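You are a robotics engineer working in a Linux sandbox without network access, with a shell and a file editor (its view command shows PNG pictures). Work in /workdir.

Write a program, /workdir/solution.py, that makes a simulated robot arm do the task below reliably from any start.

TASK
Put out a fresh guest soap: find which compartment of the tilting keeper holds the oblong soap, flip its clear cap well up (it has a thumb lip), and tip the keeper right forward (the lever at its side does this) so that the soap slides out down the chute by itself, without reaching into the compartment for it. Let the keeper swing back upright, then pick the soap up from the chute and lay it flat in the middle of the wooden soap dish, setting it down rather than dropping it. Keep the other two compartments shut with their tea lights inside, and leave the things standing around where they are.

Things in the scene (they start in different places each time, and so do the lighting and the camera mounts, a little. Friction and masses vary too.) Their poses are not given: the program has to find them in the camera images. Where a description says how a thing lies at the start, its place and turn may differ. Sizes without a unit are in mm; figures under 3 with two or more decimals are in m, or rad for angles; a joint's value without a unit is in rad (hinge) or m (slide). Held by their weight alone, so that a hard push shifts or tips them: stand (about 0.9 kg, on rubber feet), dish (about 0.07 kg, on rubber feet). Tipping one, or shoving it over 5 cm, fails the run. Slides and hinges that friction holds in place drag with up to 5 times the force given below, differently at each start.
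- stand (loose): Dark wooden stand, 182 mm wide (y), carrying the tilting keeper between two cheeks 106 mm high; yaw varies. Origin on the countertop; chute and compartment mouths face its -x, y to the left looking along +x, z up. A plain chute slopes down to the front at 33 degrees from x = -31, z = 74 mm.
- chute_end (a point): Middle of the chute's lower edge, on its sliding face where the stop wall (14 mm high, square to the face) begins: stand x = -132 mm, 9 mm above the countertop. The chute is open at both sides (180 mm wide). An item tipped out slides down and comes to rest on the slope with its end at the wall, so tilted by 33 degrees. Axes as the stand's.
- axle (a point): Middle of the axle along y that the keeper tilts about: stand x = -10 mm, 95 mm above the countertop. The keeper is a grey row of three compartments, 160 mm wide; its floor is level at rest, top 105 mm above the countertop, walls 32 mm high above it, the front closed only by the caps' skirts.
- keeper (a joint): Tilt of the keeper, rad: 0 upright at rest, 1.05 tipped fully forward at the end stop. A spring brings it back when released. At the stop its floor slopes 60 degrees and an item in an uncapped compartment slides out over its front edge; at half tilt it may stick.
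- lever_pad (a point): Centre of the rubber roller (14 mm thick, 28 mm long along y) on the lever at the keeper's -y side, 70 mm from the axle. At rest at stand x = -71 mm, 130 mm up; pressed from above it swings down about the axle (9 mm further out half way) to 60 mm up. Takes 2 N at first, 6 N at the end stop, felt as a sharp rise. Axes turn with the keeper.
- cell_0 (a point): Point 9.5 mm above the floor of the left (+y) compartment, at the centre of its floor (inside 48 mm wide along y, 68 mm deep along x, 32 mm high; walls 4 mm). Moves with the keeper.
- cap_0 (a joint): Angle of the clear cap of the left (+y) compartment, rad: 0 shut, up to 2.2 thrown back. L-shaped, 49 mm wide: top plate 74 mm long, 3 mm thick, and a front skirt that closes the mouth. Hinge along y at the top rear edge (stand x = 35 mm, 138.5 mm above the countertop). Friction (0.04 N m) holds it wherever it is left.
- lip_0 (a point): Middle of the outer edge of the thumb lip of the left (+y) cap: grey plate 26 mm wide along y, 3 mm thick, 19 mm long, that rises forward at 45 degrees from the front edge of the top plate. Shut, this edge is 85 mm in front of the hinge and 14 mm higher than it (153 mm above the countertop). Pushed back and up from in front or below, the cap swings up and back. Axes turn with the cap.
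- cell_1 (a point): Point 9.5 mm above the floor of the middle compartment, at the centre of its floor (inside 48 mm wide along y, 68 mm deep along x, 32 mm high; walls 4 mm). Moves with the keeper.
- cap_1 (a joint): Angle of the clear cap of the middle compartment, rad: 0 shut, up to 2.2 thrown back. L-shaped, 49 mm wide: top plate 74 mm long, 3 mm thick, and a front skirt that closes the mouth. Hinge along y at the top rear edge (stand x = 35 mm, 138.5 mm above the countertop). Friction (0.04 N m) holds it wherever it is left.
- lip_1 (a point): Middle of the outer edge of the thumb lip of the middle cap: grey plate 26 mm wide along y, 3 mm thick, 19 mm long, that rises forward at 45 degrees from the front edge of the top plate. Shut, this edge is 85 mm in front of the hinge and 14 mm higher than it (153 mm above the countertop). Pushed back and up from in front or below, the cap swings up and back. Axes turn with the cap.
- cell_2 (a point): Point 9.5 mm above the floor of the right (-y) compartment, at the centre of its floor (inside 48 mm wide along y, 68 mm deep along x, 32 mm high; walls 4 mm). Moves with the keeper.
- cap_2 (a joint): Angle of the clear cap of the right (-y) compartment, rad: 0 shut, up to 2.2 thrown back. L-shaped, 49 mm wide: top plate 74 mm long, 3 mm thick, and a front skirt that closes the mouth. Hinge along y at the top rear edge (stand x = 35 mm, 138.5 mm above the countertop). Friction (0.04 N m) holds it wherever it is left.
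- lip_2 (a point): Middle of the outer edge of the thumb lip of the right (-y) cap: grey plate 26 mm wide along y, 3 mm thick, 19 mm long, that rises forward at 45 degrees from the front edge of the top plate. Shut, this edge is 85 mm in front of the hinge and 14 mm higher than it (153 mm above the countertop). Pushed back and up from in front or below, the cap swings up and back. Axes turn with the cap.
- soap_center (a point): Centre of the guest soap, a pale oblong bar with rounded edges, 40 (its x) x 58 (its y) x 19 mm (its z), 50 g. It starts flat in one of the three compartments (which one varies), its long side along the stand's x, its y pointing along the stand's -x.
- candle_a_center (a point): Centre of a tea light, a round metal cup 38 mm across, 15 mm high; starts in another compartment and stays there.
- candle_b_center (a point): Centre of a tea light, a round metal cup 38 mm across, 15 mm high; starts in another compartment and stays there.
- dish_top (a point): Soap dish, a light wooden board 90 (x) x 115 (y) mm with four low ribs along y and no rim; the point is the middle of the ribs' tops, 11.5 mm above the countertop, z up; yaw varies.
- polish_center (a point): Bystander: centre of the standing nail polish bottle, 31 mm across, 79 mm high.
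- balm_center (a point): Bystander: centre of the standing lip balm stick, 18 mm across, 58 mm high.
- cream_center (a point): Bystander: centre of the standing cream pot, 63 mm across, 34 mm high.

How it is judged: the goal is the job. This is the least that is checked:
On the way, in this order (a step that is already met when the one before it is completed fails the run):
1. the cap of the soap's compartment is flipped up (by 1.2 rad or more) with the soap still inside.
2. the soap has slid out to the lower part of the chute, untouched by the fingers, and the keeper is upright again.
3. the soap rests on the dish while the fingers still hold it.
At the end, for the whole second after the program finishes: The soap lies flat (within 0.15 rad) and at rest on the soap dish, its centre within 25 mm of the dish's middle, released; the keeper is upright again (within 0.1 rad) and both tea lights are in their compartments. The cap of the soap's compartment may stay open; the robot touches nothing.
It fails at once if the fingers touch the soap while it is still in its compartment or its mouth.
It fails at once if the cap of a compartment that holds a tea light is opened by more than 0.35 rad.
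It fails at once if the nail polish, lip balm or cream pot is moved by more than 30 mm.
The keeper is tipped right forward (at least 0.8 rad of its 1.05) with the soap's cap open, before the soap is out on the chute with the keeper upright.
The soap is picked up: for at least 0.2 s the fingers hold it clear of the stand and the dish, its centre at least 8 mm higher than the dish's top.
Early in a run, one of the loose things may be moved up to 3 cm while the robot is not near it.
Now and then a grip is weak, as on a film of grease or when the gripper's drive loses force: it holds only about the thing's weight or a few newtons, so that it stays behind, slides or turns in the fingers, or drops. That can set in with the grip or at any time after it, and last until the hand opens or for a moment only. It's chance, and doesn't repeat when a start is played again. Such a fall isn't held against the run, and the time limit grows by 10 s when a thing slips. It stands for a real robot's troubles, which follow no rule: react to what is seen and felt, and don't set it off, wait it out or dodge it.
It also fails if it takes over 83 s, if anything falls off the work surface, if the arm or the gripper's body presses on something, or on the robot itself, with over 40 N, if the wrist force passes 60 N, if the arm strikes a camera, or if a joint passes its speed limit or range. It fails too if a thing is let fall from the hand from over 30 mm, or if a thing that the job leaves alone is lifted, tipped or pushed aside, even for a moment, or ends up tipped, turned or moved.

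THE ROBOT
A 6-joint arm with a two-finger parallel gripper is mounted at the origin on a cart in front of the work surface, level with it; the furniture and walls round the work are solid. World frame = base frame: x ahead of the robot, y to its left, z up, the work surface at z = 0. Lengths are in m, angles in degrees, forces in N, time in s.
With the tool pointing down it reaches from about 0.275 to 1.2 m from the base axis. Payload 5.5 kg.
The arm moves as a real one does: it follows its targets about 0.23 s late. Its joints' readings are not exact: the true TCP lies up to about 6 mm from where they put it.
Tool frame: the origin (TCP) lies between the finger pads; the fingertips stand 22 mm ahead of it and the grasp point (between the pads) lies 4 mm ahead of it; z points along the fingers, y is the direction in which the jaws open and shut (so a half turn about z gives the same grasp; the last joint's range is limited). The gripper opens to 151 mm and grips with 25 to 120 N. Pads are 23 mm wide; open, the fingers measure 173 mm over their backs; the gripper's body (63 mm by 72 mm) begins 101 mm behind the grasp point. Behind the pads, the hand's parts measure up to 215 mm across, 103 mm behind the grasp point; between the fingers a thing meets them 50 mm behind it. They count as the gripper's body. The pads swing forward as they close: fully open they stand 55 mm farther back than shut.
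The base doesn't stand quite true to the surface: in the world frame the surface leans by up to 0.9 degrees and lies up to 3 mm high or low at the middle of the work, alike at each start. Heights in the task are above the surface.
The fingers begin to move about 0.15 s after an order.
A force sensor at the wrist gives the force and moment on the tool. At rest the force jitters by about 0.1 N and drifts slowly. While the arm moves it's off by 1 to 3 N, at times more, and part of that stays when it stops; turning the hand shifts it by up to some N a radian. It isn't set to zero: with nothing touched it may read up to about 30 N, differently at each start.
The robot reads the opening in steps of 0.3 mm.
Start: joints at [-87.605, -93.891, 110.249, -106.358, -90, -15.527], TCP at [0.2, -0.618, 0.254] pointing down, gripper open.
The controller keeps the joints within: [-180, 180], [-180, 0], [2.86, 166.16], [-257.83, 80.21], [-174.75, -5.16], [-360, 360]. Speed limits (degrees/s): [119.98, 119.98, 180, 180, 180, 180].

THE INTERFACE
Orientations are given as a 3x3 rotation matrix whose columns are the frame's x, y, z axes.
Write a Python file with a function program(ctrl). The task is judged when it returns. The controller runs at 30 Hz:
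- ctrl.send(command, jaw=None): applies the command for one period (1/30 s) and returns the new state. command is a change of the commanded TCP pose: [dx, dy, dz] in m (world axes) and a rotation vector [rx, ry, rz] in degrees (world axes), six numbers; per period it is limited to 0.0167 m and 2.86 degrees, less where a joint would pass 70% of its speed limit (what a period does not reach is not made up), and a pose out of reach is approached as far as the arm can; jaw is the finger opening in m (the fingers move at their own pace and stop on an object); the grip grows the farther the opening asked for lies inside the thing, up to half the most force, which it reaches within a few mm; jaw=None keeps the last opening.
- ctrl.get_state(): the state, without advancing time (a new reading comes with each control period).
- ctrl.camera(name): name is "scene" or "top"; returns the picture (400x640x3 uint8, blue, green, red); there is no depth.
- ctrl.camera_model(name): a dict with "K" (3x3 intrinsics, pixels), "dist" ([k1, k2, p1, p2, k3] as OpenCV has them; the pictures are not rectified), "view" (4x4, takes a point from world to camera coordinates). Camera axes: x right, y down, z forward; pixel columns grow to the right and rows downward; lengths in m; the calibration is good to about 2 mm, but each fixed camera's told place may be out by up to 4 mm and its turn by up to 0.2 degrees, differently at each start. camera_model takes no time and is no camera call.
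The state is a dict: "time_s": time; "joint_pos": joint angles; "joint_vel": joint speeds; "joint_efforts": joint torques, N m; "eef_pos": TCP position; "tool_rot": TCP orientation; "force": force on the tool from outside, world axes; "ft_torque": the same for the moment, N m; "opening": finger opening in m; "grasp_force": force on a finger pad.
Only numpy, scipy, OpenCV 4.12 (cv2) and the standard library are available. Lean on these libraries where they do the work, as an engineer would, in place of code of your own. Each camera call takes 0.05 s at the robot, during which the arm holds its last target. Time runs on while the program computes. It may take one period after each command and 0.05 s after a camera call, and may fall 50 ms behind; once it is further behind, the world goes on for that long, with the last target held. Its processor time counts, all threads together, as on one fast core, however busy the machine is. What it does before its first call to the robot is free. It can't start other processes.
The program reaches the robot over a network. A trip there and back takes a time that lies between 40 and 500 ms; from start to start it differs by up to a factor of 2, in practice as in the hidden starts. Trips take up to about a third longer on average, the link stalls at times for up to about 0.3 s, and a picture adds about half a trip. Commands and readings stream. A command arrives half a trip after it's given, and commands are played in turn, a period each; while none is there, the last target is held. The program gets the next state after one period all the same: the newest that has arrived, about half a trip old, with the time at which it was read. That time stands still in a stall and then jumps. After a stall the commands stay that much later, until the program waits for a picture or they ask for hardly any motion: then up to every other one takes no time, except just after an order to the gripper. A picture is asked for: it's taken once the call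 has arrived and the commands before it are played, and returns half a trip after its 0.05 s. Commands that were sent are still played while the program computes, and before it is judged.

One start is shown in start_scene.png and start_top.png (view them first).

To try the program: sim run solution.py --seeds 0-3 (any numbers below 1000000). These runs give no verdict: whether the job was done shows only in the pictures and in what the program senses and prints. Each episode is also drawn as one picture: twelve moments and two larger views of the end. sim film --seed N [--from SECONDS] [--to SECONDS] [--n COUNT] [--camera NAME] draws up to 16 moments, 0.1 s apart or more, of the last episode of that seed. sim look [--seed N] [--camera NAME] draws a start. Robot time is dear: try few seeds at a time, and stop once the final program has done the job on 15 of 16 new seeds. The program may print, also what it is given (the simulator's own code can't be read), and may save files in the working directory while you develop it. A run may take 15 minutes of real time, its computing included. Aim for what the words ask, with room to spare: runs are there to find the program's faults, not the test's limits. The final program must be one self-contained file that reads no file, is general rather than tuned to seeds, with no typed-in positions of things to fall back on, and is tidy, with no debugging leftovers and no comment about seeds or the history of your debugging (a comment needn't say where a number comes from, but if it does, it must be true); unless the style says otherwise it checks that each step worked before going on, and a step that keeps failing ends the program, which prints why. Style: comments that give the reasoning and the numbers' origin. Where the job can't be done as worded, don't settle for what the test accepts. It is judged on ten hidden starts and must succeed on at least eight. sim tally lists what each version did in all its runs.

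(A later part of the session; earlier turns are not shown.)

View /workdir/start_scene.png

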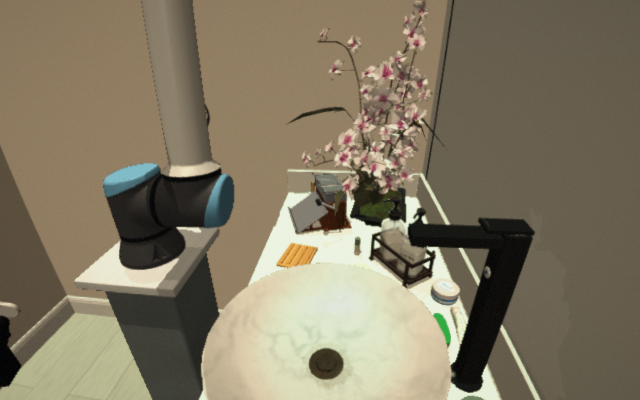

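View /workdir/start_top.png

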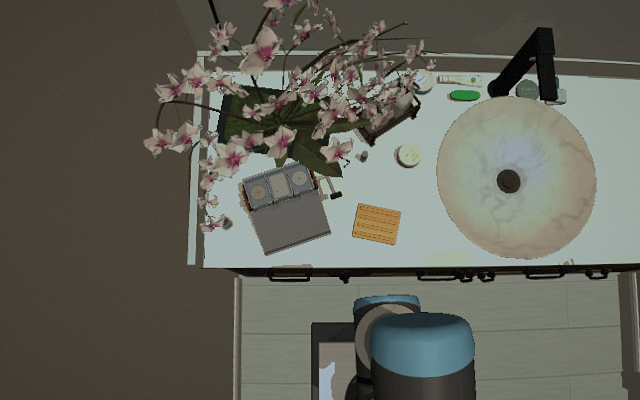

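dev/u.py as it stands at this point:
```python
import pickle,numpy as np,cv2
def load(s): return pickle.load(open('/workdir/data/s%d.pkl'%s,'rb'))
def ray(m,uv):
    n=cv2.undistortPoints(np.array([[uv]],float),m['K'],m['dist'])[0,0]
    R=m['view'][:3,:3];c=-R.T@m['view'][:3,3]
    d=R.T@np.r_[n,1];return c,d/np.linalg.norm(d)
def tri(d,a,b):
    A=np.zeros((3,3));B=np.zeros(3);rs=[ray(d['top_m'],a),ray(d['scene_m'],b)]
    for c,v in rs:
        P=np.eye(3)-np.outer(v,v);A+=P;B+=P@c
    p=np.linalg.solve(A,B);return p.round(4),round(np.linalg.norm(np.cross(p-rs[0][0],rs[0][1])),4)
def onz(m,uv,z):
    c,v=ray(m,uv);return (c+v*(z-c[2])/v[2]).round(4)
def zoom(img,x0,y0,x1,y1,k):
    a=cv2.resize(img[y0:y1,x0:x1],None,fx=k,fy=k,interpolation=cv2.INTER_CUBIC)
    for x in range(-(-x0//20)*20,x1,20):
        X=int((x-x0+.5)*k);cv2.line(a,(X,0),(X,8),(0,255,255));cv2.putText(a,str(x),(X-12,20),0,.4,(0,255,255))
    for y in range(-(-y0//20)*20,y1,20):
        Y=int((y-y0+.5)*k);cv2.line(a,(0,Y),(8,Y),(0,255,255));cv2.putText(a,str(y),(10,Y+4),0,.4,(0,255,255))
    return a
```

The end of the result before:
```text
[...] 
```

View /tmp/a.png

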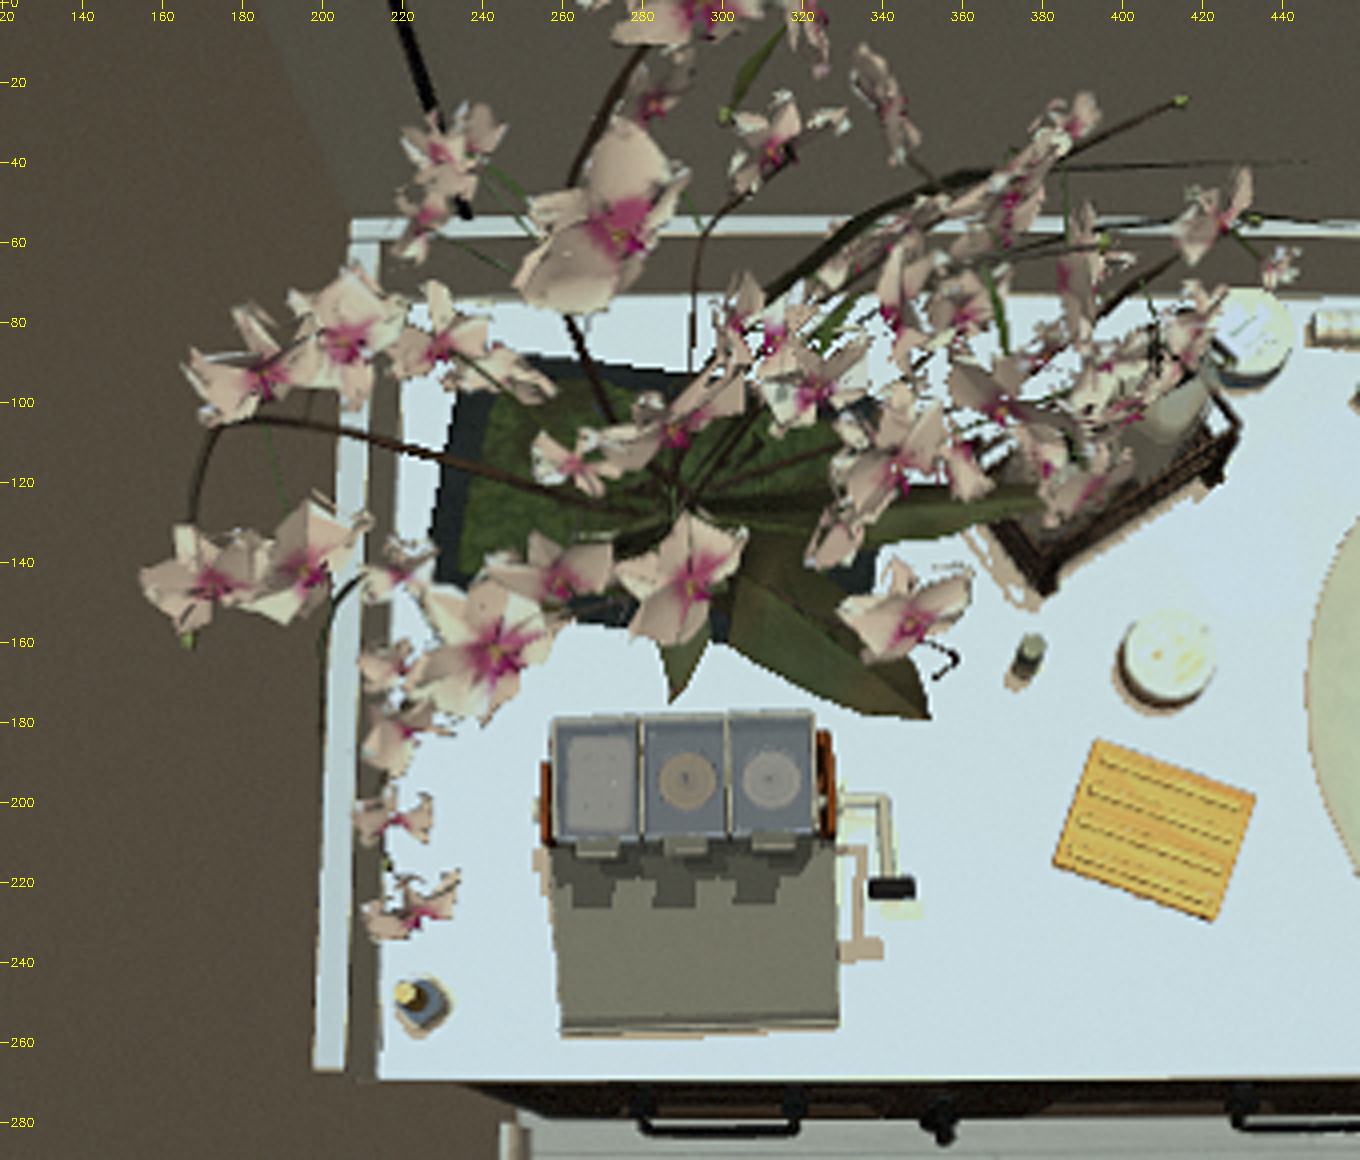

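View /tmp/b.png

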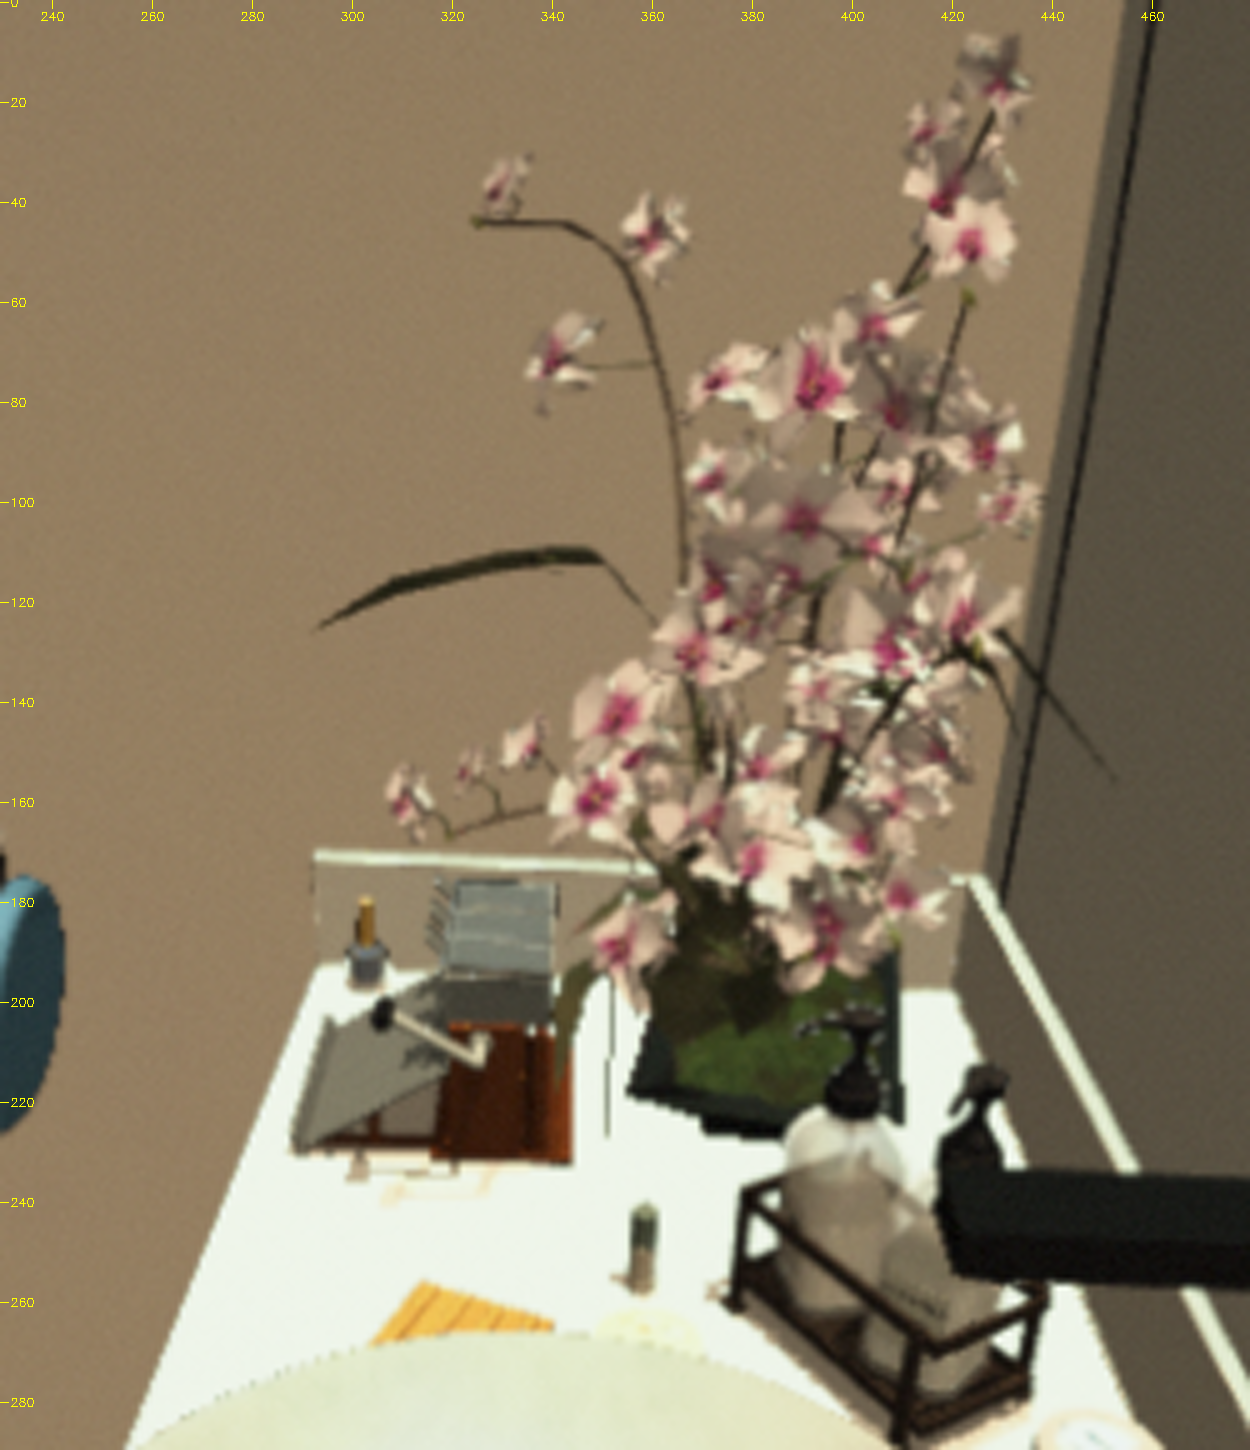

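```bash
cd /workdir/dev; python3 -c "
from u import *
d=load(16)
for n,a,b in [('leaf tip',(351.5,178.5),(340.5,217)),('leaf2',(287,175),(343,187)),('flower r',(347,155),(353,189)),('fl mid',(292,146),(349,159)),('fl big',(243,162),(353,143)),('fl low',(224,227),(310,161)),('fl',(218,183),(335,149)),('hi bud',(166,159),(325,44)),('hi fl',(196,142),(340,71)),('long leaf',(200,225),(293,125)),('roller',(342,221),(305.7,202.5)),('polish',(221,247.5),(302.7,179.5)),('chute fr',(328.5,256),(289,228)),('balm',(377,661/4+-4),(358,241))]:
  print(n,tri(d,a,b))
print(onz(d['top_m'],(214,269),0),onz(d['top_m'],(450,269),0),onz(d['top_m'],(446,170),0.12), onz(d['top_m'],(408,207),0.01))
for s in range(0,24,3):
  d=load(s);print(ray(d['top_m'],(320,200))[0].round(3),ray(d['scene_m'],(320,200))[0].round(3))
"
cat > kin.py <<'E'
import numpy as np
def fk(q,d=(.1807,0,0,.17415,.11985,.11655),a=(0,-.6127,-.57155,0,0,0)):
    al=[np.pi/2,0,0,np.pi/2,-np.pi/2,0];T=np.eye(4);o=[]
    for i in range(6):
        c,s=np.cos(np.radians(q[i])),np.sin(np.radians(q[i]));ca,sa=np.cos(al[i]),np.sin(al[i])
        T=T@np.array([[c,-s*ca,s*sa,a[i]*c],[s,c*ca,-c*sa,a[i]*s],[0,sa,ca,d[i]],[0,0,0,1]]);o.append(T)
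    return o
if __name__=='__main__':
    for T in fk([-87.605, -93.891, 110.249, -106.358, -90, -15.527]): print(T[:3,3].round(4))
    print(T.round(3))
E
python3 kin.py
```

```text
leaf tip (array([0.558 , 0.0998, 0.0984]), np.float64(0.0014))
leaf2 (array([0.5599, 0.2587, 0.1272]), np.float64(0.0014))
flower r (array([0.5918, 0.1156, 0.1893]), np.float64(0.0008))
fl mid (array([0.5861, 0.2409, 0.2423]), np.float64(0.0101))
fl big (array([0.5729, 0.3512, 0.2556]), np.float64(0.0163))
fl low (array([0.4258, 0.4025, 0.1648]), np.float64(0.001))
fl (array([0.5203, 0.4112, 0.2147]), np.float64(0.0022))
hi bud (array([0.4736, 0.4311, 0.5807]), np.float64(0.0018))
hi fl (array([0.5287, 0.4023, 0.497 ]), np.float64(0.0022))
long leaf (array([0.3837, 0.4227, 0.3054]), np.float64(0.0241))
roller (array([0.4459, 0.1262, 0.1286]), np.float64(0.0012))
polish (array([0.3905, 0.4242, 0.0742]), np.float64(0.0033))
chute fr (array([0.3782, 0.1571, 0.0079]), np.float64(0.0055))
balm (array([0.6135, 0.0305, 0.0603]), np.float64(0.0018))
[0.3395 0.453  0.    ] [ 0.3377 -0.1621  0.    ] [ 0.5732 -0.1341  0.12  ] [ 0.501  -0.0546  0.01  ]
[0.256 0.208 1.401] [ 0.573 -0.728  0.572]
[0.258 0.19  1.42 ] [ 0.577 -0.719  0.586]
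[0.242 0.177 1.424] [ 0.59  -0.702  0.597]
[0.23  0.19  1.421] [ 0.57  -0.697  0.573]
[0.239 0.188 1.427] [ 0.589 -0.715  0.589]
[0.236 0.181 1.394] [ 0.555 -0.716  0.57 ]
[0.227 0.184 1.422] [ 0.579 -0.716  0.594]
[0.256 0.185 1.43 ] [ 0.569 -0.717  0.607]
[0.     0.     0.1807]
[ 0.0017 -0.0415  0.792 ]
[-0.0212  0.5064  0.631 ]
[-0.1952  0.4991  0.631 ]
[-0.2002  0.6189  0.631 ]
[-0.2002  0.6189  0.5145]
[[ 0.951  0.308 -0.    -0.2  ]
 [ 0.308 -0.951  0.     0.619]
 [-0.    -0.    -1.     0.514]
 [ 0.     0.     0.     1.   ]]
```

```bash
cd /workdir/dev; cat > v1.py <<'E'
from u import *
from scipy import ndimage, optimize
import time
def proj(m,P):
    c=P@m['view'][:3,:3].T+m['view'][:3,3]; n=c[...,:2]/c[...,2:]
    n=n*(1+m['dist'][0]*(n**2).sum(-1,keepdims=True))
    return n*m['K'][0,0]+m['K'][:2,2]
def Rz(a): c,s=np.cos(a),np.sin(a);return np.array([[c,-s,0],[s,c,0],[0,0,1]])
E=[((-135,90,12),(-45,90,65)),((-135,-90,12),(-45,-90,65)),((-142,-88,19),(-142,88,19)),((38,-78,138),(38,78,138)),
 ((-30,26,138),(33,26,138)),((-30,-26,138),(33,-26,138)),((-64,-115,130),(-64,-140,130)),((-78,-115,130),(-78,-140,130))]
E=np.array(E[:4]+E[6:])/1000
P=[];T=[]
for a,b in E:
    n=max(6,int(np.linalg.norm(b-a)/.004))
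    P+=list(np.linspace(a,b,n));T+=[(b-a)/np.linalg.norm(b-a)]*n
P=np.array(P);T=np.array(T)
def grads(img,s):
    L=cv2.GaussianBlur(np.log(img.astype(np.float32).mean(2)+10),(0,0),s)
    return cv2.Sobel(L,-1,1,0)/8*s,cv2.Sobel(L,-1,0,1)/8*s
def score(m,g,p):
    R=Rz(p[2]);W=P@R.T+[p[0],p[1],0];u=proj(m,W);t=proj(m,W+T@R.T*.001)-u;t/=np.linalg.norm(t,axis=1,keepdims=True)
    gx,gy=[ndimage.map_coordinates(a,u.T[::-1],order=1) for a in g]
    return np.tanh((abs(gx*t[:,1]-gy*t[:,0])-abs(gx*t[:,0]+gy*t[:,1]))/.2).mean()
def fit(d):
    m=d['top_m'];L=np.log(d['top'].astype(np.float32).mean(2)+10)
    b=cv2.GaussianBlur(cv2.morphologyEx(cv2.GaussianBlur(L,(0,0),1.5),cv2.MORPH_BLACKHAT,np.ones((15,15))),(0,0),1)
    pk=np.argwhere((b==cv2.dilate(b,np.ones((9,9))))&(b>.5));g=grads(d['top'],2);best=[]
    for v,u in pk:
        r=onz(m,(u,v),.13)
        if not(.3<r[0]<.7 and -.2<r[1]<.4):continue
        for y in np.radians(np.arange(-40,50,3)):
            o=r-Rz(y)@[-.071,-.128,.13];best.append((score(m,g,[o[0],o[1],y]),o[0],o[1],y))
    p=np.array(max(best)[1:])
    for s in (2,1):
        g=grads(d['top'],s);r=optimize.minimize(lambda x:-score(m,g,p+x*[.003,.003,.03]),np.zeros(3),method='Nelder-Mead',options=dict(initial_simplex=np.vstack([np.zeros(3),np.eye(3)]),xatol=.02));p=p+r.x*[.003,.003,.03]
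    return p,-r.fun
if __name__=='__main__':
  out={}
  for s in range(24):
    d=load(s);p,f=fit(d);out[s]=p;print(s,p[:2].round(3),np.degrees(p[2]).round(1),round(f,2))
  pickle.dump(out,open('/tmp/poses.pkl','wb'))
  ims=[]
  for z in (.015,.105,.138):
    X,Y=np.meshgrid(np.arange(70,-160,-.4),np.arange(110,-160,-.4),indexing='ij');G=np.stack([X/1e3,Y/1e3,X*0+z],-1);acc=0
    for s,p in out.items():
        d=load(s);u=proj(d['top_m'],G@Rz(p[2]).T+[p[0],p[1],0]).astype(np.float32);acc=acc+cv2.remap(d['top'],u,None,cv2.INTER_CUBIC)/24.
    a=np.clip(acc*1.3,0,255).astype(np.uint8)
    for x in range(-150,70,10): cv2.line(a,(0,int((70-x)/.4)),(12,int((70-x)/.4)),(0,0,255));cv2.putText(a,str(x),(14,int((70-x)/.4)+4),0,.35,(0,0,255))
    for y in range(-150,110,20): cv2.line(a,(int((110-y)/.4),0),(int((110-y)/.4),12),(0,0,255));cv2.putText(a,str(y),(int((110-y)/.4)-10,24),0,.35,(0,0,255))
    ims.append(a)
  X,Z=np.meshgrid(np.arange(-160,110,.4),np.arange(220,-10,-.4));G=np.stack([X/1e3,X*0-.09,Z/1e3],-1);acc=0
  for s,p in out.items():
        d=load(s);u=proj(d['scene_m'],G@Rz(p[2]).T+[p[0],p[1],0]).astype(np.float32);acc=acc+cv2.remap(d['scene'],u,None,cv2.INTER_CUBIC)/24.
  a=acc.astype(np.uint8)
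  for x in range(0,220,10): cv2.line(a,(0,int((220-x)/.4)),(12,int((220-x)/.4)),(0,0,255));cv2.putText(a,str(x),(14,int((220-x)/.4)+4),0,.35,(0,0,255))
  for y in range(-160,110,20): cv2.line(a,(int((160+y)/.4),0),(int((160+y)/.4),12),(0,0,255));cv2.putText(a,str(y),(int((160+y)/.4)-10,24),0,.35,(0,0,255))
  ims.append(a)
  cv2.imwrite('/tmp/a.png',np.vstack([np.hstack(ims[:2]),np.hstack(ims[2:])]))
E
python3 v1.py
```

View /tmp/a.png

```text
0 [0.564 0.221] 8.2 0.59
1 [0.52  0.232] 15.8 0.59
2 [0.518 0.262] 5.2 0.63
3 [0.528 0.207] 15.6 0.65
4 [0.519 0.244] 5.0 0.62
5 [0.546 0.225] 17.9 0.54
6 [0.52  0.253] 10.1 0.56
7 [0.538 0.283] 6.0 0.66
8 [0.518 0.272] 20.7 0.6
9 [0.516 0.222] 10.9 0.59
10 [0.538 0.225] 4.9 0.55
11 [0.505 0.249] 16.1 0.72
12 [0.532 0.274] 13.7 0.68
13 [0.531 0.191] 11.4 0.62
14 [0.516 0.187] 0.6 0.64
15 [0.521 0.287] 14.1 0.57
16 [0.509 0.248] 2.0 0.65
17 [0.528 0.198] 7.5 0.56
18 [0.539 0.193] 5.4 0.61
19 [0.528 0.233] 4.3 0.64
20 [0.556 0.195] 5.3 0.49
21 [0.502 0.213] 2.6 0.66
22 [0.536 0.216] 19.7 0.6
23 [0.539 0.177] 5.6 0.48
```

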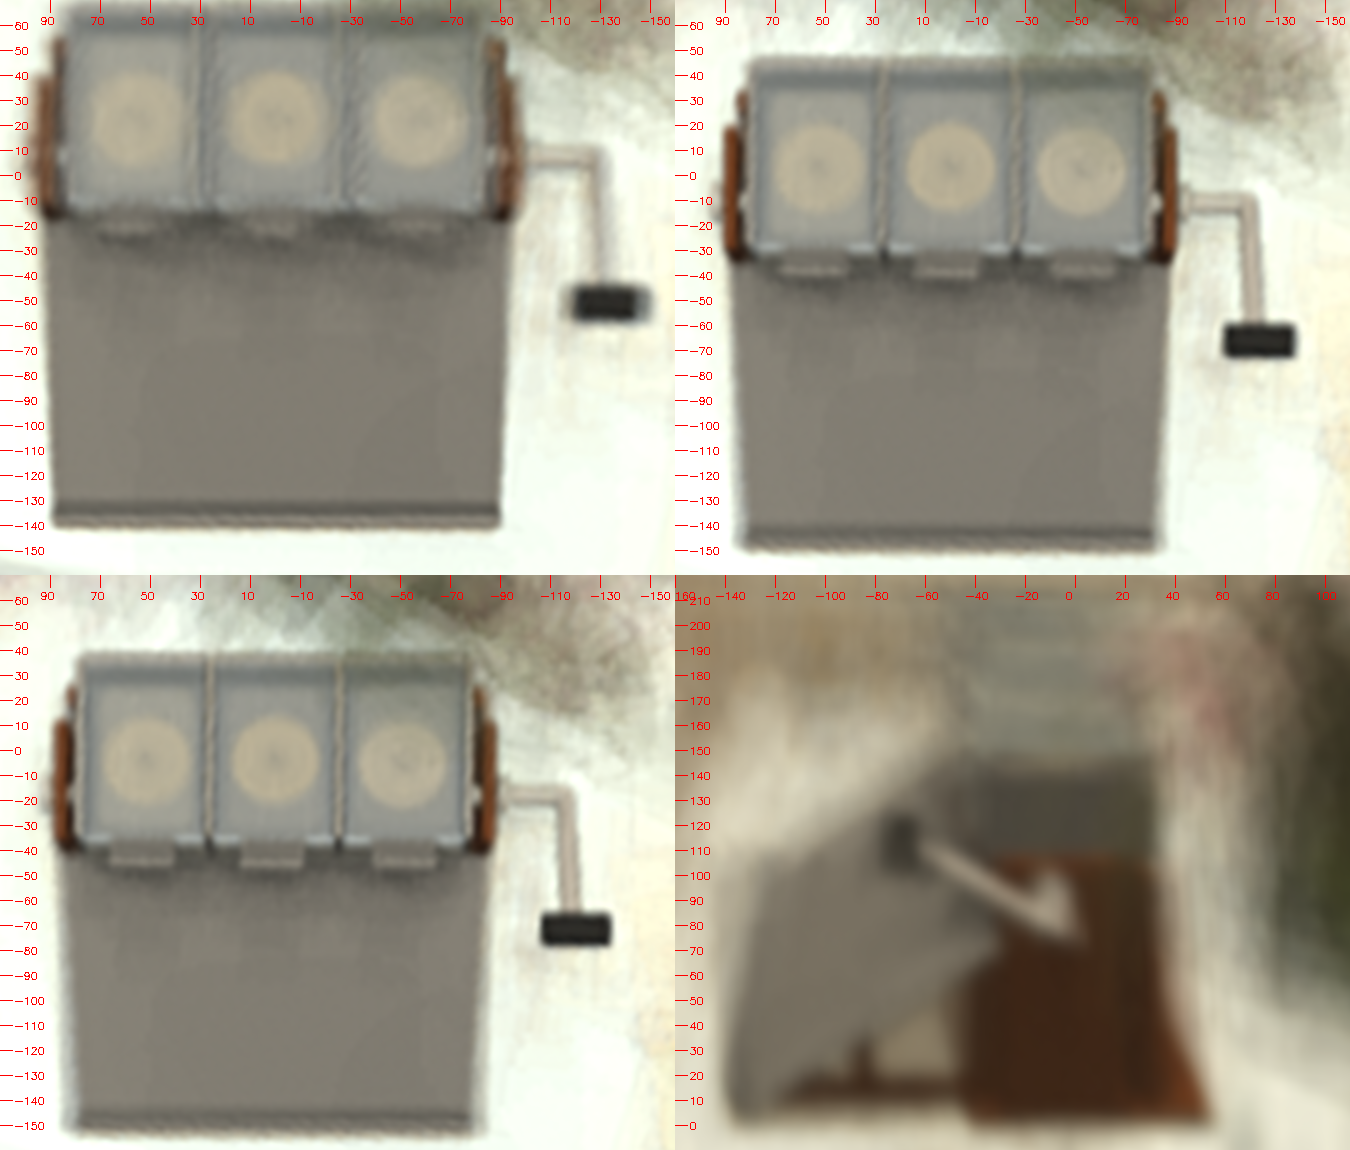

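```bash
cd /workdir/dev; cat >> kin.py <<'E'
from scipy.optimize import least_squares
from scipy.spatial.transform import Rotation as Ro
B=np.diag([-1.,-1,1,1])
def frames(q): return [B@T for T in fk(q)]
def tcp(q):
    T=frames(q)[-1];return T[:3,3]+.2605*T[:3,2],T[:3,:3]
def ik(p,R):
    # ignores the roll about the tool axis
    f=lambda q:np.r_[tcp(np.r_[q,0])[0]-p,.3*(tcp(np.r_[q,0])[1][:,2]-R[:,2])]
    r=least_squares(f,[0,-110,135,-120,-90]);return np.r_[r.x,0],r.cost
def seg(a,b,c,d):
    t=np.linspace(0,1,40)[:,None];return np.linalg.norm((a+t*(b-a))[:,None]-(c+t*(d-c))[None],axis=2).min()
def clear(q):
    F=frames(q);o=[T[:3,3] for T in F];z=[T[:3,2] for T in F]
    n=z[0]
    up=(o[0]+.176*n,o[1]+.176*n,.06);sh=(o[0]+.046*n,o[0]+.206*n,.078);ba=(np.r_[0,0,0.],o[0]+[0,0,.03],.085)
    w1=(o[2]+.009*n,o[2]+.169*n,.046);w2=(o[3]-.03*z[3],o[3]+.13*z[3],.046);w3=(o[4]-.01*z[4],o[5]+.12*z[4],.046)
    return min(seg(A[0],A[1],C[0],C[1])-A[2]-C[2] for A in(up,sh,ba) for C in(w1,w2,w3))
E
sed -i "s/^if __name__=='__main__':/if 0:/" kin.py
cat > c.py <<'E'
from kin import *
def Rz(a): c,s=np.cos(a),np.sin(a);return np.array([[c,-s,0],[s,c,0],[0,0,1]])
for (x,y,yaw) in [(.5,.18,0),(.5,.2,22),(.52,.18,20),(.505,.25,16),(.54,.22,10)]:
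  R=Rz(np.radians(yaw));print(x,y,yaw)
  for name,l in [('lip',(-.085,-.052,.14)),('pick',(-.115,-.052,.04)),('pickL',(-.115,.052,.04))]:
    s=name
    for t in (0,10,20,25,33,40):
        z=R@[np.sin(np.radians(t)),0,-np.cos(np.radians(t))];q,c=ik(R@l+[x,y,0],np.c_[z,z,z]);s+='  t%d: q2 %d q3 %d cl %d%s'%(t,q[1],q[2],clear(q)*1e3,'!' if c>1e-8 else '')
    print(s)
E
python3 c.py
```

```text
0.5 0.18 0
lip  t0: q2 -113 q3 136 cl 256  t10: q2 -121 q3 143 cl 207  t20: q2 -129 q3 149 cl 152  t25: q2 -133 q3 153 cl 119  t33: q2 -140 q3 158 cl 64  t40: q2 -147 q3 163 cl 16
pick  t0: q2 -110 q3 146 cl 179  t10: q2 -117 q3 153 cl 121  t20: q2 -125 q3 160 cl 52  t25: q2 -129 q3 163 cl 16  t33: q2 -137 q3 169 cl -41  t40: q2 -155 q3 173 cl -82
pickL  t0: q2 -104 q3 143 cl 208  t10: q2 -109 q3 149 cl 156  t20: q2 -111 q3 155 cl 100  t25: q2 -111 q3 158 cl 70  t33: q2 -108 q3 163 cl 21  t40: q2 -98 q3 167 cl -16
0.5 0.2 22
lip  t0: q2 -110 q3 135 cl 268  t10: q2 -118 q3 141 cl 219  t20: q2 -127 q3 148 cl 166  t25: q2 -131 q3 151 cl 136  t33: q2 -141 q3 156 cl 85  t40: q2 -154 q3 159 cl 51
pick  t0: q2 -107 q3 144 cl 193  t10: q2 -115 q3 151 cl 136  t20: q2 -124 q3 158 cl 69  t25: q2 -130 q3 161 cl 34  t33: q2 -146 q3 166 cl -14  t40: q2 -175 q3 166 cl -15
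pickL  t0: q2 -107 q3 144 cl 193  t10: q2 -114 q3 151 cl 134  t20: q2 -122 q3 159 cl 64  t25: q2 -127 q3 162 cl 26  t33: q2 -139 q3 168 cl -33  t40: q2 -172 q3 171 cl -57
0.52 0.18 20
lip  t0: q2 -109 q3 134 cl 274  t10: q2 -116 q3 140 cl 226  t20: q2 -124 q3 147 cl 172  t25: q2 -129 q3 150 cl 143  t33: q2 -137 q3 155 cl 91  t40: q2 -148 q3 159 cl 50
pick  t0: q2 -105 q3 143 cl 202  t10: q2 -112 q3 150 cl 144  t20: q2 -120 q3 157 cl 79  t25: q2 -125 q3 161 cl 43  t33: q2 -138 q3 166 cl -10  t40: q2 -162 q3 168 cl -33
pickL  t0: q2 -105 q3 144 cl 200  t10: q2 -112 q3 151 cl 141  t20: q2 -120 q3 158 cl 72  t25: q2 -124 q3 162 cl 34  t33: q2 -133 q3 167 cl -27  t40: q2 -156 q3 172 cl -68
0.505 0.25 16
lip  t0: q2 -108 q3 134 cl 276  t10: q2 -116 q3 140 cl 226  t20: q2 -123 q3 147 cl 169  t25: q2 -127 q3 151 cl 138  t33: q2 -134 q3 157 cl 80  t40: q2 -141 q3 162 cl 29
pick  t0: q2 -105 q3 143 cl 203  t10: q2 -112 q3 150 cl 144  t20: q2 -118 q3 157 cl 76  t25: q2 -122 q3 161 cl 38  t33: q2 -129 q3 167 cl -24  t40: q2 -147 q3 172 cl -73
pickL  t0: q2 -102 q3 141 cl 219  t10: q2 -107 q3 148 cl 162  t20: q2 -111 q3 155 cl 100  t25: q2 -112 q3 159 cl 66  t33: q2 -110 q3 164 cl 8  t40: q2 -103 q3 169 cl -41
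0.54 0.22 10
lip  t0: q2 -106 q3 132 cl 285  t10: q2 -113 q3 139 cl 235  t20: q2 -119 q3 146 cl 179  t25: q2 -123 q3 150 cl 148  t33: q2 -128 q3 156 cl 92  t40: q2 -132 q3 161 cl 39
pick  t0: q2 -102 q3 142 cl 216  t10: q2 -108 q3 149 cl 157  t20: q2 -114 q3 156 cl 92  t25: q2 -116 q3 160 cl 55  t33: q2 -119 q3 166 cl -7  t40: q2 -120 q3 172 cl -65
pickL  t0: q2 -99 q3 139 cl 234  t10: q2 -104 q3 146 cl 179  t20: q2 -107 q3 153 cl 119  t25: q2 -107 q3 156 cl 87  t33: q2 -104 q3 162 cl 31  t40: q2 -96 q3 166 cl -12
```

```bash
cd /workdir/dev; cat > rec.py <<'E'
import pickle, time
class Rec:
    def __init__(s,c): s.c=c; s.log=[]; s.pics=[]; s.last=c.get_state(); s.notes=[]
    def send(s,cmd,jaw=None):
        s.last=s.c.send(cmd,jaw=jaw); s.log.append((list(cmd),jaw,s.last)); return s.last
    def get_state(s): return s.c.get_state()
    def camera_model(s,n): return s.c.camera_model(n)
    def camera(s,n):
        im=s.c.camera(n); s.pics.append((n,im,s.c.get_state(),len(s.log))); return im
    def save(s):
        f='/workdir/data/r_%d.pkl'%int(time.time()*1e6)
        pickle.dump(dict(log=s.log,pics=s.pics,notes=s.notes,top_m=s.c.camera_model('top'),scene_m=s.c.camera_model('scene')),open(f,'wb')); print('SAVED',f)
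E
cat > run.sh <<'E'
#!/bin/bash
# usage: run.sh prog seeds tag
cd /workdir; sim run $1 --seeds $2 $4 > /tmp/o.txt; grep -v SAVED /tmp/o.txt
python3 - $3 <<'P'
import re,os,sys
t=open('/tmp/o.txt').read()
for b in re.split(r'(?m)^(?=seed \d+:)',t):
    s=re.match(r'seed (\d+)',b);f=re.search(r'SAVED (\S+)',b)
    if s and f: os.rename(f[1],'data/%s_%s.pkl'%(sys.argv[1],s[1]))
P
E
chmod +x run.sh
python3 - <<'E'
u=open('u.py').read();v=open('v1.py').read().replace('from u import *','').split("if __name__")[0]
open('ex1.py','w').write(u+v+open('rec.py').read()+'''
from scipy.spatial.transform import Rotation as Ro
class Arm:
    def __init__(s,c): s.c=c;s.s=c.get_state();s.p=s.s['eef_pos'].copy();s.R=s.s['tool_rot'].copy()
    def step(s,p,R,jaw=None):
        s.s=s.c.send(np.r_[p-s.p,Ro.from_matrix(R@s.R.T).as_rotvec(degrees=True)],jaw=jaw);s.p,s.R=p,R
    def move(s,p,R,v=.25,jaw=None):
        p0,R0=s.p,s.R;w=Ro.from_matrix(R@R0.T).as_rotvec()
        n=int(30*1.5*max(np.linalg.norm(p-p0)/v,np.linalg.norm(w)/1.0,.2))
        for i in range(1,n+1):
            t=i/n;t=t*t*(3-2*t);s.step(p0+t*(p-p0),Ro.from_rotvec(w*t).as_matrix()@R0,jaw)
    def hold(s,t,jaw=None):
        for i in range(int(t*30)): s.step(s.p,s.R,jaw)
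def tool(yaw,tilt,roll=0): return Rz(yaw)@Ro.from_euler('y',-tilt,degrees=True).as_matrix()@np.diag([1.,-1,-1])@Rz(np.radians(roll))
def program(c):
    c=Rec(c)
    try:
        d={'top':c.camera('top'),'top_m':c.camera_model('top')};c.camera('scene');p,_=fit(d);print(p)
        W=lambda *l:Rz(p[2])@np.array(l)+[p[0],p[1],0]
        a=Arm(c)
        def snap(): a.hold(1.0);c.camera('top');c.camera('scene');print(a.s['time_s'],(a.s['eef_pos']-a.p).round(4),a.s['opening'],a.s['force'].round(1))
        a.move(np.array([.45,-.2,.28]),tool(0,0),.35,0.0)
        a.move(W(-.11,-.05,.24),tool(p[2],30),.3);snap()
        a.move(W(-.11,0,.14),tool(p[2],30));snap()
        a.move(W(-.13,-.17,.14),tool(p[2],30));snap()
        a.move(W(-.13,-.17,.14),tool(p[2],30,90));snap()
        a.move(W(-.071,-.121,.18),tool(p[2],0,90));snap()
        a.hold(.6,.05);snap()
        a.hold(.6,.10);snap()
    finally: c.save()
''')
E
./run.sh dev/ex1.py 16 e1
```

```text
seed 16: stopped at 9.94 s: the arm or the gripper's body pressed on something with over 40 N (arm upper on wall_x0_c0) (9.94 s, 0.15 s of it while the program computed)
  peaks (forces smoothed over 0.04 s; joint_speed as a share of its limit): {'wrist_N': 16.22, 'joint_speed': 0.66}
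  printed:
    [0.50855987 0.24822173 0.03482964]
    5.7 [ 0. -0.  0.] 0.0 [ 6.1 -1.6  6.6]
    7.9083 [-0. -0.  0.] 0.0 [ 6.  -1.6  6.3]
seed 16 drawn, picture: /workdir/pics/film_25_16.png
1 run
```

View /workdir/pics/film_25_16.png

```bash
cd /workdir; ls data | grep -v -E '^(top|s[0-9])'; cat /tmp/o.txt
```

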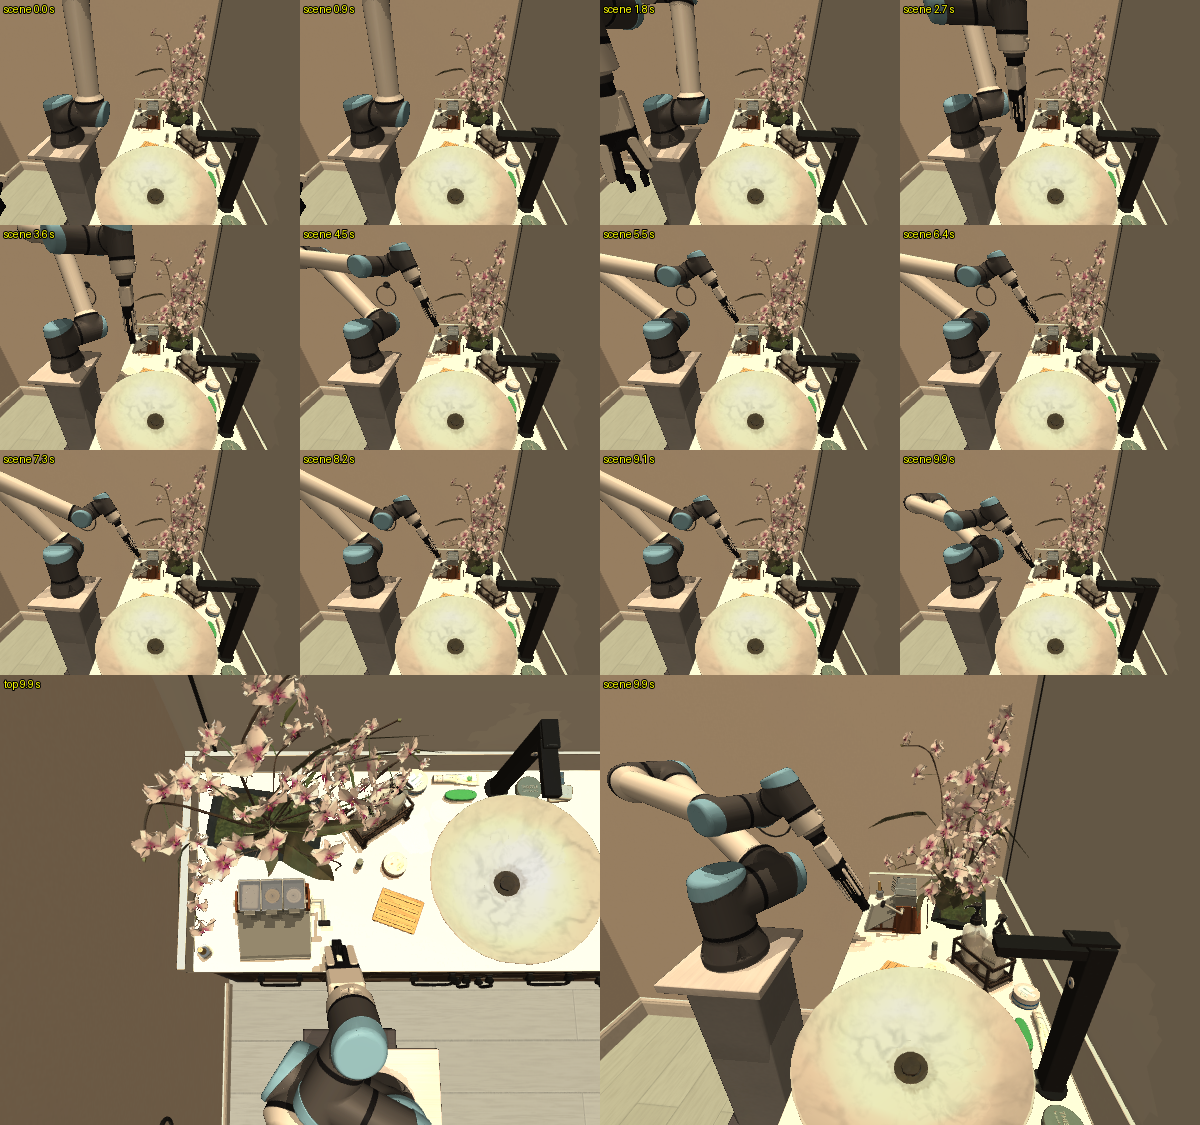

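```text
seed 16: stopped at 9.94 s: the arm or the gripper's body pressed on something with over 40 N (arm upper on wall_x0_c0) (9.94 s, 0.15 s of it while the program computed)
  peaks (forces smoothed over 0.04 s; joint_speed as a share of its limit): {'wrist_N': 16.22, 'joint_speed': 0.66}
  printed:
    [0.50855987 0.24822173 0.03482964]
    5.7 [ 0. -0.  0.] 0.0 [ 6.1 -1.6  6.6]
    7.9083 [-0. -0.  0.] 0.0 [ 6.  -1.6  6.3]
seed 16 drawn, picture: /workdir/pics/film_25_16.png
1 run
```

```bash
cd /workdir/dev; cat >> kin.py <<'E'
def elbow(q):
    F=frames(q);return F[1][:3,3]+.176*F[0][:3,2]
def Rz(a): c,s=np.cos(a),np.sin(a);return np.array([[c,-s,0],[s,c,0],[0,0,1]])
E
cat > c.py <<'E'
from kin import *
def ev(x,y,yaw,l,t,dy=0):
    R=Rz(np.radians(yaw));z=Rz(np.radians(yaw+dy))@[np.sin(np.radians(t)),0,-np.cos(np.radians(t))];q,c=ik(R@l+[x,y,0],np.c_[z,z,z]);return q,c
for l in [(-.11,-.05,.24),(-.11,0,.14),(-.125,-.13,.14),(-.13,-.15,.14),(-.13,-.17,.14)]:
    q,c=ev(.5086,.248,2,l,30);print(l,q.round(),elbow(q).round(3))
for (x,y,yaw) in [(.5,.18,0),(.48,.16,0),(.5,.2,22),(.52,.18,20),(.505,.25,16),(.54,.22,10),(.52,.29,0)]:
  print(x,y,yaw)
  for name,l in [('lip  ',(-.075,-.052,.14)),('lipHi',(-.075,-.052,.22)),('pick ',(-.115,-.052,.04)),('pickH',(-.125,-.052,.12)),('lever',(-.08,-.121,.15))]:
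    s=name
    for t in (0,10,15,20,25,30):
        q,c=ev(x,y,yaw,l,t);s+='  t%d: ey %d cl %d%s'%(t,elbow(q)[1]*1e3,clear(q)*1e3,'!' if c>1e-8 else '')
    print(s)
E
python3 c.py
```

```text
(-0.11, -0.05, 0.24) [   4. -136.  146. -130.  -91.    0.] [-0.454  0.148  0.603]
(-0.11, 0, 0.14) [  15. -123.  153. -149.  -97.    0.] [-0.368  0.082  0.695]
(-0.125, -0.13, 0.14) [ -22. -149.  158. -126.  -78.    0.] [-0.422  0.36   0.495]
(-0.13, -0.15, 0.14) [ -30. -155.  158. -119.  -74.    0.] [-0.388  0.433  0.442]
(-0.13, -0.17, 0.14) [ -38. -158.  157. -113.  -71.    0.] [-0.337  0.491  0.409]
0.5 0.18 0
lip    t0: ey 200 cl 261  t10: ey 214 cl 212  t15: ey 223 cl 185  t20: ey 233 cl 157  t25: ey 246 cl 125  t30: ey 261 cl 90
lipHi  t0: ey 204 cl 308  t10: ey 218 cl 265  t15: ey 227 cl 242  t20: ey 238 cl 217  t25: ey 251 cl 191  t30: ey 268 cl 163
pick   t0: ey 200 cl 179  t10: ey 216 cl 121  t15: ey 227 cl 88  t20: ey 240 cl 52  t25: ey 256 cl 16  t30: ey 279 cl -20
pickH  t0: ey 211 cl 225  t10: ey 230 cl 175  t15: ey 243 cl 147  t20: ey 260 cl 115  t25: ey 281 cl 82  t30: ey 311 cl 51
lever  t0: ey 243 cl 257  t10: ey 281 cl 209  t15: ey 305 cl 183  t20: ey 335 cl 154  t25: ey 372 cl 121  t30: ey 420 cl 89
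0.48 0.16 0
lip    t0: ey 218 cl 249  t10: ey 241 cl 200  t15: ey 256 cl 173  t20: ey 275 cl 143  t25: ey 299 cl 110  t30: ey 330 cl 77
lipHi  t0: ey 223 cl 297  t10: ey 246 cl 256  t15: ey 262 cl 233  t20: ey 281 cl 209  t25: ey 305 cl 184  t30: ey 335 cl 154
pick   t0: ey 220 cl 163  t10: ey 249 cl 102  t15: ey 269 cl 68  t20: ey 296 cl 33  t25: ey 335 cl 0  t30: ey 397 cl -29
pickH  t0: ey 235 cl 213  t10: ey 269 cl 163  t15: ey 292 cl 133  t20: ey 323 cl 103  t25: ey 367 cl 74  t30: ey 431 cl 51
lever  t0: ey 267 cl 247  t10: ey 317 cl 200  t15: ey 350 cl 175  t20: ey 391 cl 144  t25: ey 443 cl 115  t30: ey 510 cl 89
0.5 0.2 22
lip    t0: ey 198 cl 273  t10: ey 227 cl 224  t15: ey 249 cl 198  t20: ey 276 cl 170  t25: ey 311 cl 141  t30: ey 355 cl 108
lipHi  t0: ey 202 cl 317  t10: ey 234 cl 276  t15: ey 257 cl 253  t20: ey 286 cl 229  t25: ey 322 cl 205  t30: ey 367 cl 180
pick   t0: ey 203 cl 193  t10: ey 238 cl 136  t15: ey 265 cl 104  t20: ey 300 cl 69  t25: ey 349 cl 34  t30: ey 419 cl 1
pickH  t0: ey 218 cl 235  t10: ey 265 cl 187  t15: ey 300 cl 161  t20: ey 345 cl 130  t25: ey 403 cl 101  t30: ey 477 cl 77
lever  t0: ey 220 cl 282  t10: ey 259 cl 237  t15: ey 285 cl 213  t20: ey 316 cl 188  t25: ey 352 cl 162  t30: ey 395 cl 133
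0.52 0.18 20
lip    t0: ey 202 cl 279  t10: ey 231 cl 231  t15: ey 251 cl 204  t20: ey 277 cl 177  t25: ey 308 cl 148  t30: ey 347 cl 115
lipHi  t0: ey 207 cl 322  t10: ey 239 cl 281  t15: ey 261 cl 258  t20: ey 289 cl 234  t25: ey 322 cl 209  t30: ey 363 cl 184
pick   t0: ey 204 cl 202  t10: ey 238 cl 144  t15: ey 262 cl 113  t20: ey 293 cl 79  t25: ey 334 cl 43  t30: ey 391 cl 8
pickH  t0: ey 222 cl 242  t10: ey 267 cl 193  t15: ey 299 cl 167  t20: ey 340 cl 137  t25: ey 392 cl 107  t30: ey 457 cl 79
lever  t0: ey 220 cl 289  t10: ey 257 cl 244  t15: ey 282 cl 219  t20: ey 310 cl 194  t25: ey 343 cl 168  t30: ey 381 cl 140
0.505 0.25 16
lip    t0: ey 173 cl 281  t10: ey 184 cl 231  t15: ey 193 cl 203  t20: ey 205 cl 174  t25: ey 222 cl 143  t30: ey 243 cl 109
lipHi  t0: ey 173 cl 323  t10: ey 185 cl 280  t15: ey 195 cl 256  t20: ey 209 cl 231  t25: ey 227 cl 204  t30: ey 251 cl 175
pick   t0: ey 178 cl 203  t10: ey 191 cl 144  t15: ey 203 cl 112  t20: ey 218 cl 76  t25: ey 239 cl 38  t30: ey 269 cl 0
pickH  t0: ey 181 cl 243  t10: ey 200 cl 192  t15: ey 217 cl 164  t20: ey 239 cl 132  t25: ey 270 cl 98  t30: ey 313 cl 64
lever  t0: ey 201 cl 282  t10: ey 228 cl 234  t15: ey 247 cl 208  t20: ey 271 cl 179  t25: ey 301 cl 150  t30: ey 338 cl 117
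0.54 0.22 10
lip    t0: ey 182 cl 290  t10: ey 192 cl 241  t15: ey 199 cl 213  t20: ey 209 cl 184  t25: ey 221 cl 154  t30: ey 235 cl 121
lipHi  t0: ey 183 cl 330  t10: ey 195 cl 288  t15: ey 203 cl 264  t20: ey 214 cl 238  t25: ey 228 cl 211  t30: ey 244 cl 182
pick   t0: ey 183 cl 216  t10: ey 195 cl 157  t15: ey 203 cl 125  t20: ey 214 cl 92  t25: ey 226 cl 55  t30: ey 242 cl 16
pickH  t0: ey 189 cl 253  t10: ey 206 cl 201  t15: ey 218 cl 173  t20: ey 234 cl 143  t25: ey 255 cl 109  t30: ey 284 cl 73
lever  t0: ey 206 cl 290  t10: ey 231 cl 242  t15: ey 248 cl 215  t20: ey 268 cl 186  t25: ey 292 cl 156  t30: ey 321 cl 124
0.52 0.29 0
lip    t0: ey 152 cl 293  t10: ey 139 cl 248  t15: ey 132 cl 223  t20: ey 125 cl 197  t25: ey 117 cl 171  t30: ey 109 cl 143
lipHi  t0: ey 147 cl 332  t10: ey 133 cl 293  t15: ey 125 cl 271  t20: ey 116 cl 248  t25: ey 106 cl 224  t30: ey 96 cl 198
pick   t0: ey 155 cl 222  t10: ey 143 cl 170  t15: ey 136 cl 143  t20: ey 131 cl 115  t25: ey 126 cl 86  t30: ey 125 cl 55
pickH  t0: ey 142 cl 259  t10: ey 126 cl 212  t15: ey 116 cl 187  t20: ey 106 cl 161  t25: ey 95 cl 134  t30: ey 84 cl 106
lever  t0: ey 178 cl 281  t10: ey 179 cl 233  t15: ey 180 cl 207  t20: ey 181 cl 180  t25: ey 182 cl 151  t30: ey 183 cl 120
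```

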